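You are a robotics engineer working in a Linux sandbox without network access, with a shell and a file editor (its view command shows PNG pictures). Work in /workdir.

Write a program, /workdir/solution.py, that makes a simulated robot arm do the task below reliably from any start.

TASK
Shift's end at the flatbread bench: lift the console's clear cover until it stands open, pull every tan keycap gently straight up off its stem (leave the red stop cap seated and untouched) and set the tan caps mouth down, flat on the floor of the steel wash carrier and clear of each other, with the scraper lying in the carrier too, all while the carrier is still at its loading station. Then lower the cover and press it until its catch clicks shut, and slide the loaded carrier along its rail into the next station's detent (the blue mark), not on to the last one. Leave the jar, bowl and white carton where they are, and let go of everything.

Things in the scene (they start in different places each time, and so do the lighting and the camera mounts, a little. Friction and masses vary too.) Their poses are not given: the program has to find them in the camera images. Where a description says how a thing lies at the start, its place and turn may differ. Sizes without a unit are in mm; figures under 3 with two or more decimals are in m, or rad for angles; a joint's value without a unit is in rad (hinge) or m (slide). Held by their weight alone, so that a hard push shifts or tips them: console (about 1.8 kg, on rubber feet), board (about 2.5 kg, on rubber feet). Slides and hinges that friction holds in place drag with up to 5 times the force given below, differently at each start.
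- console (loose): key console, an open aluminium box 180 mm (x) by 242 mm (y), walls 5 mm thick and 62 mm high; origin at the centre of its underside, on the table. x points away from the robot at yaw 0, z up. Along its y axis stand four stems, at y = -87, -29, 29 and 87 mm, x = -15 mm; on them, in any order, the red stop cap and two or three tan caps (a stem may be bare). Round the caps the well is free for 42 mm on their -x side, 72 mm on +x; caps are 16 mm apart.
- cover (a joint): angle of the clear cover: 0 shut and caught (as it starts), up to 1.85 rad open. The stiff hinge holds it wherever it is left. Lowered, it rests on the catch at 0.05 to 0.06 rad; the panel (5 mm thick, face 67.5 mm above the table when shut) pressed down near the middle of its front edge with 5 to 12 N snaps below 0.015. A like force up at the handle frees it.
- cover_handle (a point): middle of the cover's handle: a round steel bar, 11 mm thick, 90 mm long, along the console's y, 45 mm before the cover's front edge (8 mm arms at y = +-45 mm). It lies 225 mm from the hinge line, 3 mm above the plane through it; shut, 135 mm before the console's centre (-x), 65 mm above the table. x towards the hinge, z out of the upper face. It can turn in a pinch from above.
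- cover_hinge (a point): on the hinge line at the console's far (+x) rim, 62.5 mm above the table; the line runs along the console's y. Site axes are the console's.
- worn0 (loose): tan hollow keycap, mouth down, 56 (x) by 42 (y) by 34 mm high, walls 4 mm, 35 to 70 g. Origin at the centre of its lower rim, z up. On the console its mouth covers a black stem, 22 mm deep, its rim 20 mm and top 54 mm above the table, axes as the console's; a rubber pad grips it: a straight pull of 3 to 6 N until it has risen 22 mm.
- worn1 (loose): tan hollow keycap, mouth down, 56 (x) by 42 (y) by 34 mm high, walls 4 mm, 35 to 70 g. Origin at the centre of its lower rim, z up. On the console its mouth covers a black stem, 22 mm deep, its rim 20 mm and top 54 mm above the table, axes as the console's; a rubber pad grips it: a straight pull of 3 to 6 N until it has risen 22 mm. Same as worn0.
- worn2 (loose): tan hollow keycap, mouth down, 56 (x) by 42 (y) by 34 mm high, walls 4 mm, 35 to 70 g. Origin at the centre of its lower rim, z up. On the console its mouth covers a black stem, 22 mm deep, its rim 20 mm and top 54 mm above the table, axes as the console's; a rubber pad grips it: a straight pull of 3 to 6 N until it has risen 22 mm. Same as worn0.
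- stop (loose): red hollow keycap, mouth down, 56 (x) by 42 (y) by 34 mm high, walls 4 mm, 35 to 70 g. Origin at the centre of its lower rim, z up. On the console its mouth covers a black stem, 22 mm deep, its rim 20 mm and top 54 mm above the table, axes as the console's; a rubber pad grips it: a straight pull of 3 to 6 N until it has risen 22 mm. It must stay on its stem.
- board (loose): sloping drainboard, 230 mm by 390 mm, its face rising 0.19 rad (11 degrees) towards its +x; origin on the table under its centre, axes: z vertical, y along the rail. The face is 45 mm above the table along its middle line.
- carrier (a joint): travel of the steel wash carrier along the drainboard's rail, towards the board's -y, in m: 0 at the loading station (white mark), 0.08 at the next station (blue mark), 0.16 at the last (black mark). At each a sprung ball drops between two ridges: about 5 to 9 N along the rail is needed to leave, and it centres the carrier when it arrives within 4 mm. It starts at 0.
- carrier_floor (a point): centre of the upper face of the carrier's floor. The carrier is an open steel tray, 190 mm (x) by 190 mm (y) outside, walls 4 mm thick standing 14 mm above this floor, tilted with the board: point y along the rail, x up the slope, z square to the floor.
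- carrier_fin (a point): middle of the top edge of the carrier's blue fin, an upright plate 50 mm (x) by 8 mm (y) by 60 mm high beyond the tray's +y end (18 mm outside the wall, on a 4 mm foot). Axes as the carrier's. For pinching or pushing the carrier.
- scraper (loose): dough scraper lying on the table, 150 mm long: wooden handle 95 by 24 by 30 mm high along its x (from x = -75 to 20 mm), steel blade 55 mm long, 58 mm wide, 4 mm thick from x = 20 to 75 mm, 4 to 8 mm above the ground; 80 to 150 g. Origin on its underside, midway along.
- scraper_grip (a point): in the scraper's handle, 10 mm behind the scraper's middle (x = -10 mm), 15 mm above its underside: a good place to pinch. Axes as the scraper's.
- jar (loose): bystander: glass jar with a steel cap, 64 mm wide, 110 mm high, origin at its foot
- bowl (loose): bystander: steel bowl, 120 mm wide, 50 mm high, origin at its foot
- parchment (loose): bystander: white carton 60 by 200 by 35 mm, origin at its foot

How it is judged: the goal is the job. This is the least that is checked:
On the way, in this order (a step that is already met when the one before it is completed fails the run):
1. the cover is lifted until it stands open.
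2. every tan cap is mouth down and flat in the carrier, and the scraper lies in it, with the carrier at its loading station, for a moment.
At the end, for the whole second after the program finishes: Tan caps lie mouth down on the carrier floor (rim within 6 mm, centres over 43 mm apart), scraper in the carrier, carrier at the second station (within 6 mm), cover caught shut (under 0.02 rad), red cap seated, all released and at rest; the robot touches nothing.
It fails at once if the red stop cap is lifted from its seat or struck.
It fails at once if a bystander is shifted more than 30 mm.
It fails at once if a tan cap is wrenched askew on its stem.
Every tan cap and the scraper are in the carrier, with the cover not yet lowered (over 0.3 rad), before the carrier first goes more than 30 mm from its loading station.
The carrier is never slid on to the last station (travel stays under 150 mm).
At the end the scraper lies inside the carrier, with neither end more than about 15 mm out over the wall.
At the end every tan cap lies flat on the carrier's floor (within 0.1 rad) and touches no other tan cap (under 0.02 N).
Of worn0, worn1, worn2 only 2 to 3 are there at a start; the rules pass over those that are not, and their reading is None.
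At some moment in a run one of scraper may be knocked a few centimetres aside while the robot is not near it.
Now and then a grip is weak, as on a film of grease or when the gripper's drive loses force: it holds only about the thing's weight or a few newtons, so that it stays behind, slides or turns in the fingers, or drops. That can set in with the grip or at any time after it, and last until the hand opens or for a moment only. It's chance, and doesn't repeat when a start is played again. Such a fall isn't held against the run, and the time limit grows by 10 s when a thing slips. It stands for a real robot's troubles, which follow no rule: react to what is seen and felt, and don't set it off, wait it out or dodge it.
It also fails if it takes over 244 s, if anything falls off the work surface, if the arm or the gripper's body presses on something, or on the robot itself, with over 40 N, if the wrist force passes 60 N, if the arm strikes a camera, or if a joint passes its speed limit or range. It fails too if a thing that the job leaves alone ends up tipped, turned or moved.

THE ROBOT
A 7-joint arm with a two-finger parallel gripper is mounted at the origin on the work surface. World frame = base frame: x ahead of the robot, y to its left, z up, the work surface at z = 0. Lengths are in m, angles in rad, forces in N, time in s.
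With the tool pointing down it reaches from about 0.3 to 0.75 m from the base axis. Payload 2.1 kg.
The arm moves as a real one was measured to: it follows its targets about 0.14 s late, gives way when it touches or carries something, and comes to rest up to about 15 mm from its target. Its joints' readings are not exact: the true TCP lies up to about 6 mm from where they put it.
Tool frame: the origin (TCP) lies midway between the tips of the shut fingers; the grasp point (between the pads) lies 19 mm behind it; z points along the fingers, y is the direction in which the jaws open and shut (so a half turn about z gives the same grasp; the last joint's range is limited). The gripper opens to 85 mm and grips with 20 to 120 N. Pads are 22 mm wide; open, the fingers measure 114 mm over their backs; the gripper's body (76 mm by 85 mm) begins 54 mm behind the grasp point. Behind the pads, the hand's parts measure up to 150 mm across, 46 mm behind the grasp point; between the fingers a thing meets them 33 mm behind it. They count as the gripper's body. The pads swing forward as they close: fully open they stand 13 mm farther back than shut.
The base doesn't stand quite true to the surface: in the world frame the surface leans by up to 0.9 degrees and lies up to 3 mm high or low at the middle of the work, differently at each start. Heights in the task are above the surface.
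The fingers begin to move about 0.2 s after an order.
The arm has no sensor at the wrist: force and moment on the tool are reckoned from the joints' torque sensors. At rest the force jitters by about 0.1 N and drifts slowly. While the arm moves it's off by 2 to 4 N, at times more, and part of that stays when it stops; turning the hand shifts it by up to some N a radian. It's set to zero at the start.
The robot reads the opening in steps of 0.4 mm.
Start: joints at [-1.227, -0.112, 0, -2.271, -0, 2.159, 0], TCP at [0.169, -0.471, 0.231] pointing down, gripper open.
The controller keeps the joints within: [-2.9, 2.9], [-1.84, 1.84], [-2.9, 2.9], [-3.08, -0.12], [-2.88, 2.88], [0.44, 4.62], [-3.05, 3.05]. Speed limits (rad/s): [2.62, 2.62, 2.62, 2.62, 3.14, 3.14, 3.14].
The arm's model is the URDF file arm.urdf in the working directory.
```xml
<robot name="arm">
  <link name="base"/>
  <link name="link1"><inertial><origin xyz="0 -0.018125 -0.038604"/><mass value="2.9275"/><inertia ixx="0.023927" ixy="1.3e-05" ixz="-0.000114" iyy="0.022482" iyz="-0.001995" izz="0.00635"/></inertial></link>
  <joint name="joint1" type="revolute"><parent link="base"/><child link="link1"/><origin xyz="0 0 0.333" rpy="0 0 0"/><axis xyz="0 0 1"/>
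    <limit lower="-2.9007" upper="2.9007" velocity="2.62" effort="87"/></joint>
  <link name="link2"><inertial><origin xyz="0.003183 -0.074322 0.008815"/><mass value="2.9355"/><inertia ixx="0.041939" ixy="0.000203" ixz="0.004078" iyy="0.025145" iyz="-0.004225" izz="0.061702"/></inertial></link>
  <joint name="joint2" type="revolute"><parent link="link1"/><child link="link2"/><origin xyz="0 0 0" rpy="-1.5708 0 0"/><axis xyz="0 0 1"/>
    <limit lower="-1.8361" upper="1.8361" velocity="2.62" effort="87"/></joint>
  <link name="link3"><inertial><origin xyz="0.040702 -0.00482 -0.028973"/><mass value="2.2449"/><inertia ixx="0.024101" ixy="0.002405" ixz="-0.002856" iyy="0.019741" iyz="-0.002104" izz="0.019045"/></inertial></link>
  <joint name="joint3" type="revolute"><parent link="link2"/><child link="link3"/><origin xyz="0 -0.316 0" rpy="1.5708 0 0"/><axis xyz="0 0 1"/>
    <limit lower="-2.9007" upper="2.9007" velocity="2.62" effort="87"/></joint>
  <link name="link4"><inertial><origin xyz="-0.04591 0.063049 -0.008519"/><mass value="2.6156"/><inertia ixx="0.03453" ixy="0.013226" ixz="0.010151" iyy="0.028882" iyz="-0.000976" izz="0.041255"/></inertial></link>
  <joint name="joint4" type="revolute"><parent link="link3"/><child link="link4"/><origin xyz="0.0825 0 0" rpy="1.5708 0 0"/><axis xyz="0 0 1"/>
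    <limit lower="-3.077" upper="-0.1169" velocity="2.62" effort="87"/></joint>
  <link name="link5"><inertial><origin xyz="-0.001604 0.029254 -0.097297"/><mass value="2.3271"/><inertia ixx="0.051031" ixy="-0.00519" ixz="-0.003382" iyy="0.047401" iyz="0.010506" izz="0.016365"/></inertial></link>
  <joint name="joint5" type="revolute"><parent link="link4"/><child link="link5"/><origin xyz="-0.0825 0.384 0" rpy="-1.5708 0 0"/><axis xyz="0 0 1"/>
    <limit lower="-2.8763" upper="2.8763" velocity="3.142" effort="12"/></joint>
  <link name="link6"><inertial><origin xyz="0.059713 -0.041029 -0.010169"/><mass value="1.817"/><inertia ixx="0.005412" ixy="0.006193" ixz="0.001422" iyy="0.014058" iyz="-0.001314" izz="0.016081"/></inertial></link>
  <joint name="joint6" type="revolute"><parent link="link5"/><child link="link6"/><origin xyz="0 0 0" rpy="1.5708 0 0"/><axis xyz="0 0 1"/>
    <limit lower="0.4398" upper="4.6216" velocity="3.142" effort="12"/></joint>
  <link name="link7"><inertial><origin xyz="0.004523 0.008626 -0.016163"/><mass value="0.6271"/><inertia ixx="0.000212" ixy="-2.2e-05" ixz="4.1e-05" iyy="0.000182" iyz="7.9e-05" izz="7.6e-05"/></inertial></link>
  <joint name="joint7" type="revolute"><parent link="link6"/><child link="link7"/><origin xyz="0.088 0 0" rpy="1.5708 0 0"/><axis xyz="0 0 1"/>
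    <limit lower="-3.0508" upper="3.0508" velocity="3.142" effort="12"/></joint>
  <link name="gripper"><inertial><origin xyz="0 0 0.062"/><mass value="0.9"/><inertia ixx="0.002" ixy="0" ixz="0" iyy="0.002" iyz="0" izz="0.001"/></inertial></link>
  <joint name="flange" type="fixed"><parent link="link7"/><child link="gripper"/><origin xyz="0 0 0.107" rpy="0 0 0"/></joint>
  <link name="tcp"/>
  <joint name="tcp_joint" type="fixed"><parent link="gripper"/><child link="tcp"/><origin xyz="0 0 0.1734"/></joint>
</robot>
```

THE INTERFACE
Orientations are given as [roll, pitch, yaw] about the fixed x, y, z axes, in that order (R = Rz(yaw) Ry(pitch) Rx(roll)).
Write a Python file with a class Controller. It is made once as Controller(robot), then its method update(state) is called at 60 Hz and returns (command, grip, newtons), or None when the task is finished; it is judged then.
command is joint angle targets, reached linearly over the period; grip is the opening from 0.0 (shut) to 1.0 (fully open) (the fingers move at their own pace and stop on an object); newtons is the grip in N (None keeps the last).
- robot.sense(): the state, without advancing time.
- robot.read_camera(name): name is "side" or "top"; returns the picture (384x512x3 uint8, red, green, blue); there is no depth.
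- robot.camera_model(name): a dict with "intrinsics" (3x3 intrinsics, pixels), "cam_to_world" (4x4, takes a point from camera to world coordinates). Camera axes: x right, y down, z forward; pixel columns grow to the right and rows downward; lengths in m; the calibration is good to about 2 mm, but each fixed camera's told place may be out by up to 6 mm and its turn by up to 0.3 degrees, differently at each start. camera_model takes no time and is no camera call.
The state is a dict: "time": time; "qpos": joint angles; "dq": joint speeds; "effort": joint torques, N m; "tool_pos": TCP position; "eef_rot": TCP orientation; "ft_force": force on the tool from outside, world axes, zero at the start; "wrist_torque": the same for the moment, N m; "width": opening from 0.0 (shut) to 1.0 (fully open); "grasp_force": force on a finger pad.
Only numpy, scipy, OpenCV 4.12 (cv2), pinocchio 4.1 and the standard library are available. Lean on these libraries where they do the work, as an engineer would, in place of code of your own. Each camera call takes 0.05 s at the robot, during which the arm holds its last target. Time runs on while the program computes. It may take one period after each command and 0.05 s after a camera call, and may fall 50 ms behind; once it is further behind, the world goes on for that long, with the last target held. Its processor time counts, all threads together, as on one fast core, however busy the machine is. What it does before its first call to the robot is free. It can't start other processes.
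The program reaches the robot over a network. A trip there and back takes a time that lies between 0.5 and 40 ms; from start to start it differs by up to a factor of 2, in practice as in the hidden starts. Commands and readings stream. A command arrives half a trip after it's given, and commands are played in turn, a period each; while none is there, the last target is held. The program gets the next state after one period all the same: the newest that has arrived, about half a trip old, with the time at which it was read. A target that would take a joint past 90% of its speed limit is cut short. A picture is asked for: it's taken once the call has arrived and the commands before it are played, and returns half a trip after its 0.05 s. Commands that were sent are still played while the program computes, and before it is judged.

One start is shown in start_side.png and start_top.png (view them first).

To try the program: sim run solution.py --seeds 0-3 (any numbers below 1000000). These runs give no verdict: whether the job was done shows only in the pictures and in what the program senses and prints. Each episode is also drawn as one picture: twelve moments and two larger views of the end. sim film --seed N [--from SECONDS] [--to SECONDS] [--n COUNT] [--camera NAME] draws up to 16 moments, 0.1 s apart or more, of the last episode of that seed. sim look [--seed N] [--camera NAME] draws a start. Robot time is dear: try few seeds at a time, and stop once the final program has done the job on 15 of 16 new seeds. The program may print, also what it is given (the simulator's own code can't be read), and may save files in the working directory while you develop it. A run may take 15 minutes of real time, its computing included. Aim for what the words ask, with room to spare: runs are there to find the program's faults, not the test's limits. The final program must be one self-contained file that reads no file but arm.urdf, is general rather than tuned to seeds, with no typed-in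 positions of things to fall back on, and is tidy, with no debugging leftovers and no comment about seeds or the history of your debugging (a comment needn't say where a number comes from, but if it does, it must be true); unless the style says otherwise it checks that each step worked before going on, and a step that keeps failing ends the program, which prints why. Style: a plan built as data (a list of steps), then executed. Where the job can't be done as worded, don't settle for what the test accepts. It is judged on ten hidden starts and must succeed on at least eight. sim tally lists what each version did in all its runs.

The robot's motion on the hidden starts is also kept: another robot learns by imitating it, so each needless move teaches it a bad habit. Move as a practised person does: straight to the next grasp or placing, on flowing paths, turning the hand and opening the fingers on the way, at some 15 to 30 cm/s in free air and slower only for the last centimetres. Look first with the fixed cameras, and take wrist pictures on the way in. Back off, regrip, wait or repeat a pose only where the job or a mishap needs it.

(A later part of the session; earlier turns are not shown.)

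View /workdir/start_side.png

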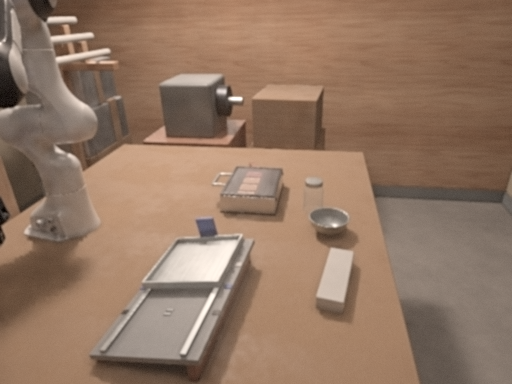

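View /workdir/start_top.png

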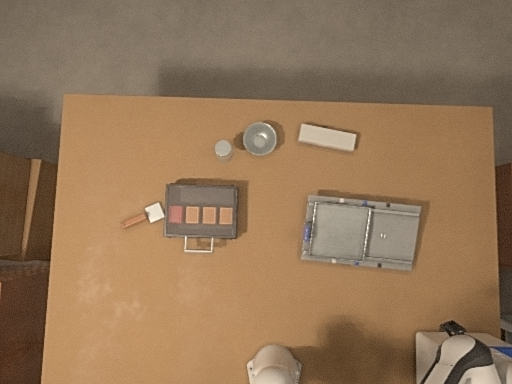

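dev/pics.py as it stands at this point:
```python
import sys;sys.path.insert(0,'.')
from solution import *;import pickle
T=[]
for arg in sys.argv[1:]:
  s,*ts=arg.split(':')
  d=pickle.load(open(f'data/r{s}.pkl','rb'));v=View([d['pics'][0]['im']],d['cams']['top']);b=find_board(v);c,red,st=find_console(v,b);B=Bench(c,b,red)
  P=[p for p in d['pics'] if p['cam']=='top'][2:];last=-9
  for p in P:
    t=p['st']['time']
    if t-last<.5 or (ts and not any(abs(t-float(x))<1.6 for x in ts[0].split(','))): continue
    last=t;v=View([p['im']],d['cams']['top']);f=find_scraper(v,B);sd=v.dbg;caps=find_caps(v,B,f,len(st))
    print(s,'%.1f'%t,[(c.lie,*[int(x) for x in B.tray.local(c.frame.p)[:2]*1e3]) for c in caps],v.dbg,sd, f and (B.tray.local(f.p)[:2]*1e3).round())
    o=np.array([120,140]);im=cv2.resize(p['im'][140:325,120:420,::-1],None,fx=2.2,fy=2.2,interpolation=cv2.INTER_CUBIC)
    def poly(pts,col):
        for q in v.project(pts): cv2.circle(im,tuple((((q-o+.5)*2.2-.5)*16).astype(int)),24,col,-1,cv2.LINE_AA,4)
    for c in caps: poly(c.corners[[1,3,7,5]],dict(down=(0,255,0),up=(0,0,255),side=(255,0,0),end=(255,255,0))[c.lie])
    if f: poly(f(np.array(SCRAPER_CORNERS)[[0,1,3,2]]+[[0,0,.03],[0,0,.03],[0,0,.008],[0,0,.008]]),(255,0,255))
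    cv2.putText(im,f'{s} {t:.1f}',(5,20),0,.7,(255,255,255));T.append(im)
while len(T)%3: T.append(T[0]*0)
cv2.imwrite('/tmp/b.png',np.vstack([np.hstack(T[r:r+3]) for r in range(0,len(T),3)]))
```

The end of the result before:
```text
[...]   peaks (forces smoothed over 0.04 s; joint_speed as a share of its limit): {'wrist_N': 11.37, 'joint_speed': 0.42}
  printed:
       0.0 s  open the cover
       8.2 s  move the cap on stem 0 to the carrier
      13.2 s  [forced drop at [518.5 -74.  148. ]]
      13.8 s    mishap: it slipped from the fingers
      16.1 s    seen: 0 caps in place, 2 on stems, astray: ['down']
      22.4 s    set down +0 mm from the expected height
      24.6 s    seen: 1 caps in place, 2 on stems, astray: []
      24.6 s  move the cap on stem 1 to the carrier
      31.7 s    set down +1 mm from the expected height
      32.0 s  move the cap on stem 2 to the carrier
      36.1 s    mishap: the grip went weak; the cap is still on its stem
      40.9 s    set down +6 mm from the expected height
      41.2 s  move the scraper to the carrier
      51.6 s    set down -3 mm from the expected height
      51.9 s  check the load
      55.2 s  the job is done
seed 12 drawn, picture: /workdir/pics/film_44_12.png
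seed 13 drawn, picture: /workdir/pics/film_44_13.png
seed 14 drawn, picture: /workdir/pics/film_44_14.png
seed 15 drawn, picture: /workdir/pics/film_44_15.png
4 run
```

```bash
cd /workdir; python3 dev/pics.py 12:26,34 13:16,23,31,39 14:30,39,47 | cut -c1-330; python3 - <<'E'
import pickle,numpy as np
np.set_printoptions(precision=3,suppress=True,linewidth=150)
for s,a,b in ((14,59.0,60),(13,21.7,22.4)):
  for l in pickle.load(open(f'data/r{s}.pkl','rb'))['log'][::5]:
    if a<l['time']<b: print(s,round(l['time'],2),l['tool_pos'],l['eef_rot'],l['ft_force'].round(),round(l['width']*85))
E
```

View /tmp/b.png

View /workdir/pics/film_44_14.png

```text
12 26.8 [('down', 36, -39), ('end', -64, 158)] [0.93, [3.5, 2.7, 7.2, 12.3, 0.06], 0.55, [7.2, 6.5, 7.0, 4.3, 0.02]] 0.48 [ -0. 612.]
12 34.9 [('down', 36, -40), ('end', -65, 158)] [0.93, [3.2, 2.5, 6.9, 10.8, 0.05], 0.56, [7.1, 5.9, 6.1, 3.5, 0.01]] 0.47 [  1. 611.]
13 16.9 [('down', 17, 367), ('down', 14, 310), ('down', -62, -3)] [0.97, [6.9, 5.1, 10.6, 19.3, 0.03], 0.95, [5.3, 3.7, 10.3, 18.6, 0.07], 0.94, [3.7, 2.9, 4.8, 5.3, 0.04]] 0.43 [-102.  573.]
13 32.3 [('down', 17, 367), ('down', 14, 311), ('end', 90, 70)] [0.97, [6.6, 4.9, 10.4, 18.9, 0.04], 0.95, [5.2, 3.7, 10.1, 18.0, 0.06], 0.9, [3.8, 3.4, 3.9, 3.6, -0.0]] 0.5 [  91. -195.]
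13 40.4 [('down', 17, 367), ('down', 14, 310), ('side', 89, 66)] [0.97, [6.6, 4.8, 10.4, 19.1, 0.04], 0.95, [5.2, 3.6, 10.1, 18.9, 0.07], 0.9, [3.9, 3.3, 3.7, 3.7, -0.0]] 0.5 [  90. -189.]
Traceback (most recent call last):
  File "/workdir/dev/pics.py", line 6, in <module>
    d=pickle.load(open(f'data/r{s}.pkl','rb'));v=View([d['pics'][0]['im']],d['cams']['top']);b=find_board(v);c,red,st=find_console(v,b);B=Bench(c,b,red)
                  ~~~~^^^^^^^^^^^^^^^^^^^^^^^
FileNotFoundError: [Errno 2] No such file or directory: 'data/r14.pkl'
Traceback (most recent call last):
  File "<stdin>", line 4, in <module>
FileNotFoundError: [Errno 2] No such file or directory: 'data/r14.pkl'
```

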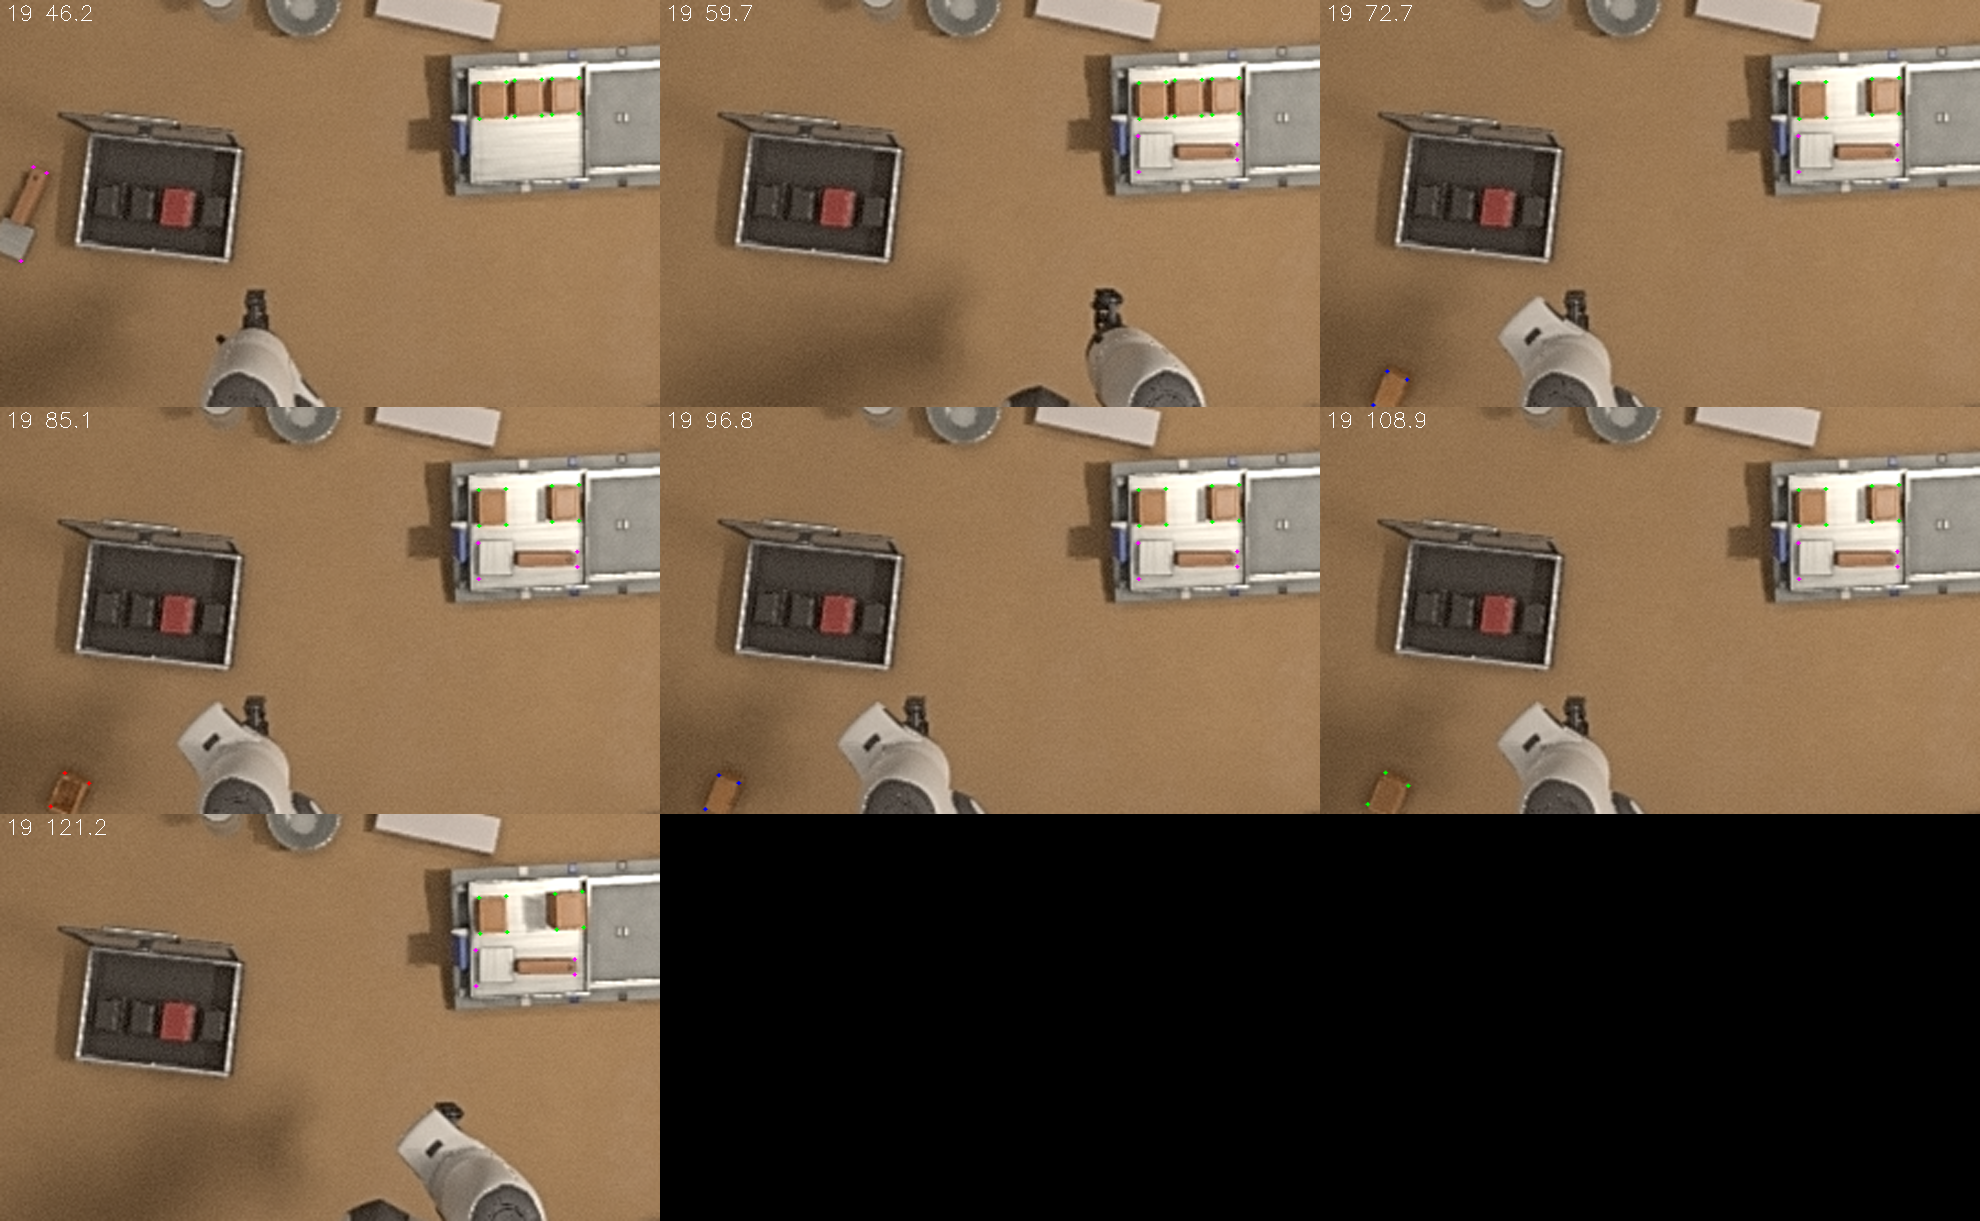

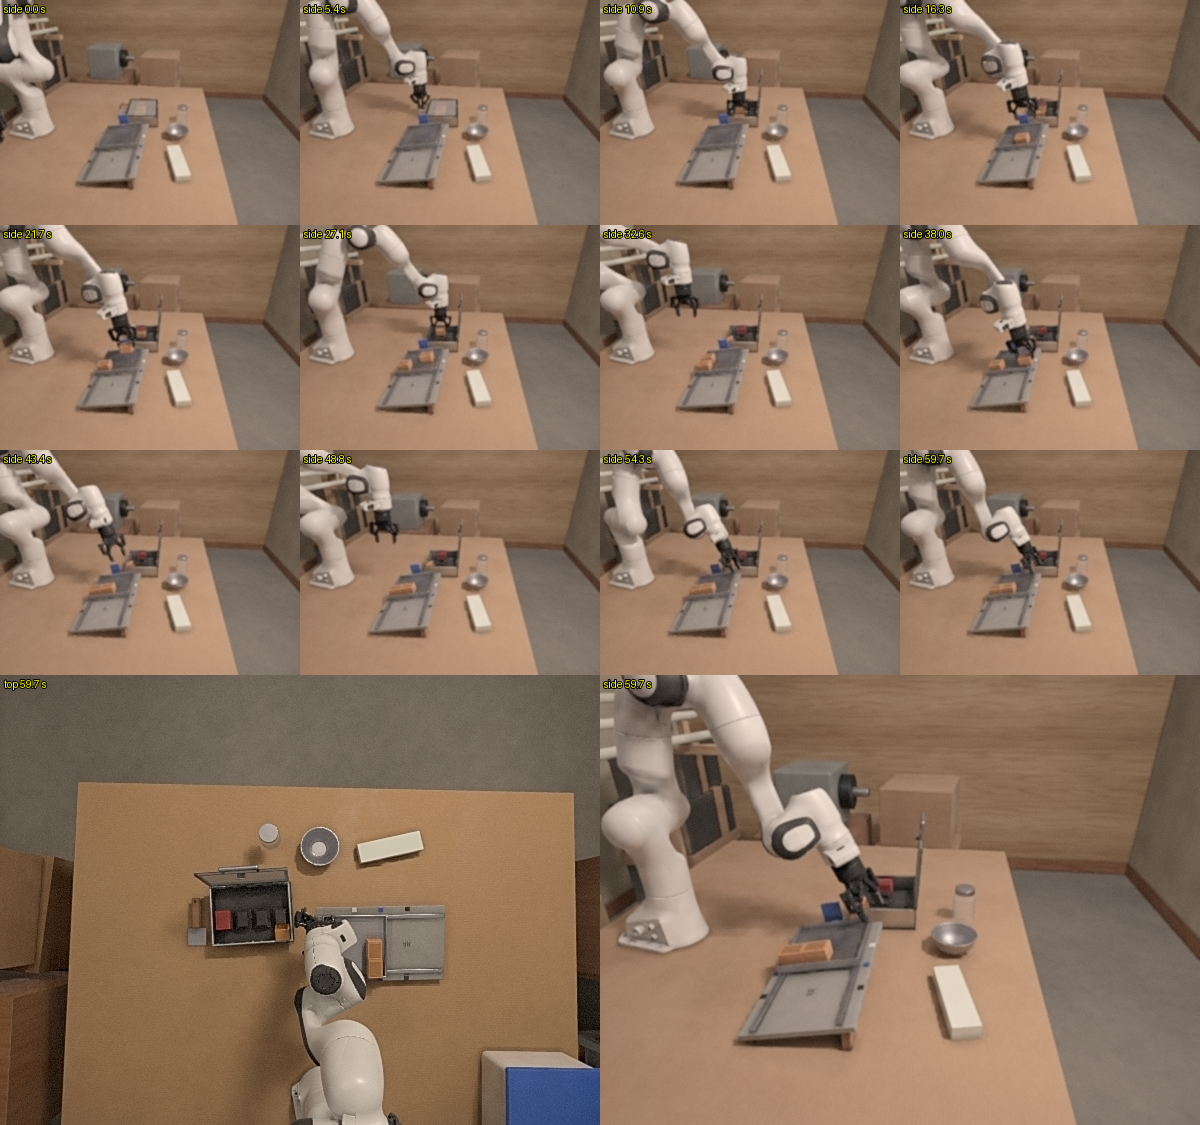

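```bash
cd /workdir; python3 dev/pics.py 12:26,34 13:16,24.5,32,40 | cut -c1-100; python3 - <<'E'
import pickle,numpy as np
np.set_printoptions(precision=3,suppress=True,linewidth=150)
for s,a,b in ((13,21.5,22.4),(12,31,31.2)):
  for l in pickle.load(open(f'data/r{s}.pkl','rb'))['log'][::5]:
    if a<l['time']<b: print(s,round(l['time'],2),l['tool_pos'],l['eef_rot'],l['ft_force'].round(),round(l['width']*85))
E
sim film --seed 13 --from 13.6 --to 25 --n 12 --camera side
```

View /tmp/b.png

```text
12 26.8 [('down', 36, -39), ('end', -64, 158)] [0.93, [3.5, 2.7, 7.2, 12.3, 0.06], 0.55, [7.2, 6.5, 
12 34.9 [('down', 36, -40), ('end', -65, 158)] [0.93, [3.2, 2.5, 6.9, 10.8, 0.05], 0.56, [7.1, 5.9, 
13 16.9 [('down', 17, 367), ('down', 14, 310), ('down', -62, -3)] [0.97, [6.9, 5.1, 10.6, 19.3, 0.03
13 24.6 [('down', 17, 367), ('down', 14, 310), ('end', 90, 72)] [0.97, [6.7, 4.9, 10.5, 19.1, 0.04],
13 32.3 [('down', 17, 367), ('down', 14, 311), ('end', 90, 70)] [0.97, [6.6, 4.9, 10.4, 18.9, 0.04],
13 40.4 [('down', 17, 367), ('down', 14, 310), ('side', 89, 66)] [0.97, [6.6, 4.8, 10.4, 19.1, 0.04]
13 21.56 [ 0.47  -0.156  0.091] [-2.954 -0.011 -1.551] [  8.   0. -18.] 58
13 21.64 [ 0.467 -0.156  0.107] [-2.958 -0.009 -1.548] [  7.   1. -17.] 58
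13 21.73 [ 0.465 -0.156  0.121] [-2.961 -0.008 -1.546] [  5.   2. -15.] 58
13 21.81 [ 0.465 -0.157  0.133] [-2.963 -0.006 -1.545] [  4.   4. -15.] 58
13 21.89 [ 0.47  -0.159  0.141] [-2.967 -0.001 -1.546] [-3. 10. -8.] 58
13 21.98 [ 0.479 -0.163  0.147] [-2.975  0.005 -1.547] [-15.   9.   3.] 58
13 22.06 [ 0.492 -0.175  0.157] [-2.969  0.004 -1.557] [-17.   6.   9.] 58
13 22.14 [ 0.508 -0.19   0.168] [-2.96  -0.    -1.561] [-16.   3.  17.] 58
13 22.23 [ 0.521 -0.2    0.176] [-2.959 -0.006 -1.56 ] [-20.   3.  29.] 58
13 22.31 [ 0.528 -0.205  0.179] [-2.965 -0.003 -1.562] [-7.  2. 24.] 58
13 22.39 [ 0.52  -0.205  0.175] [-2.988  0.008 -1.566] [-5. -1.  5.] 58
12 31.05 [0.532 0.033 0.039] [ 3.14  -0.347  0.233] [-1. -1.  1.] 52
12 31.13 [0.532 0.033 0.039] [ 3.14  -0.347  0.233] [-1. -0.  1.] 46
picture: /workdir/pics/part_1_13.png
```

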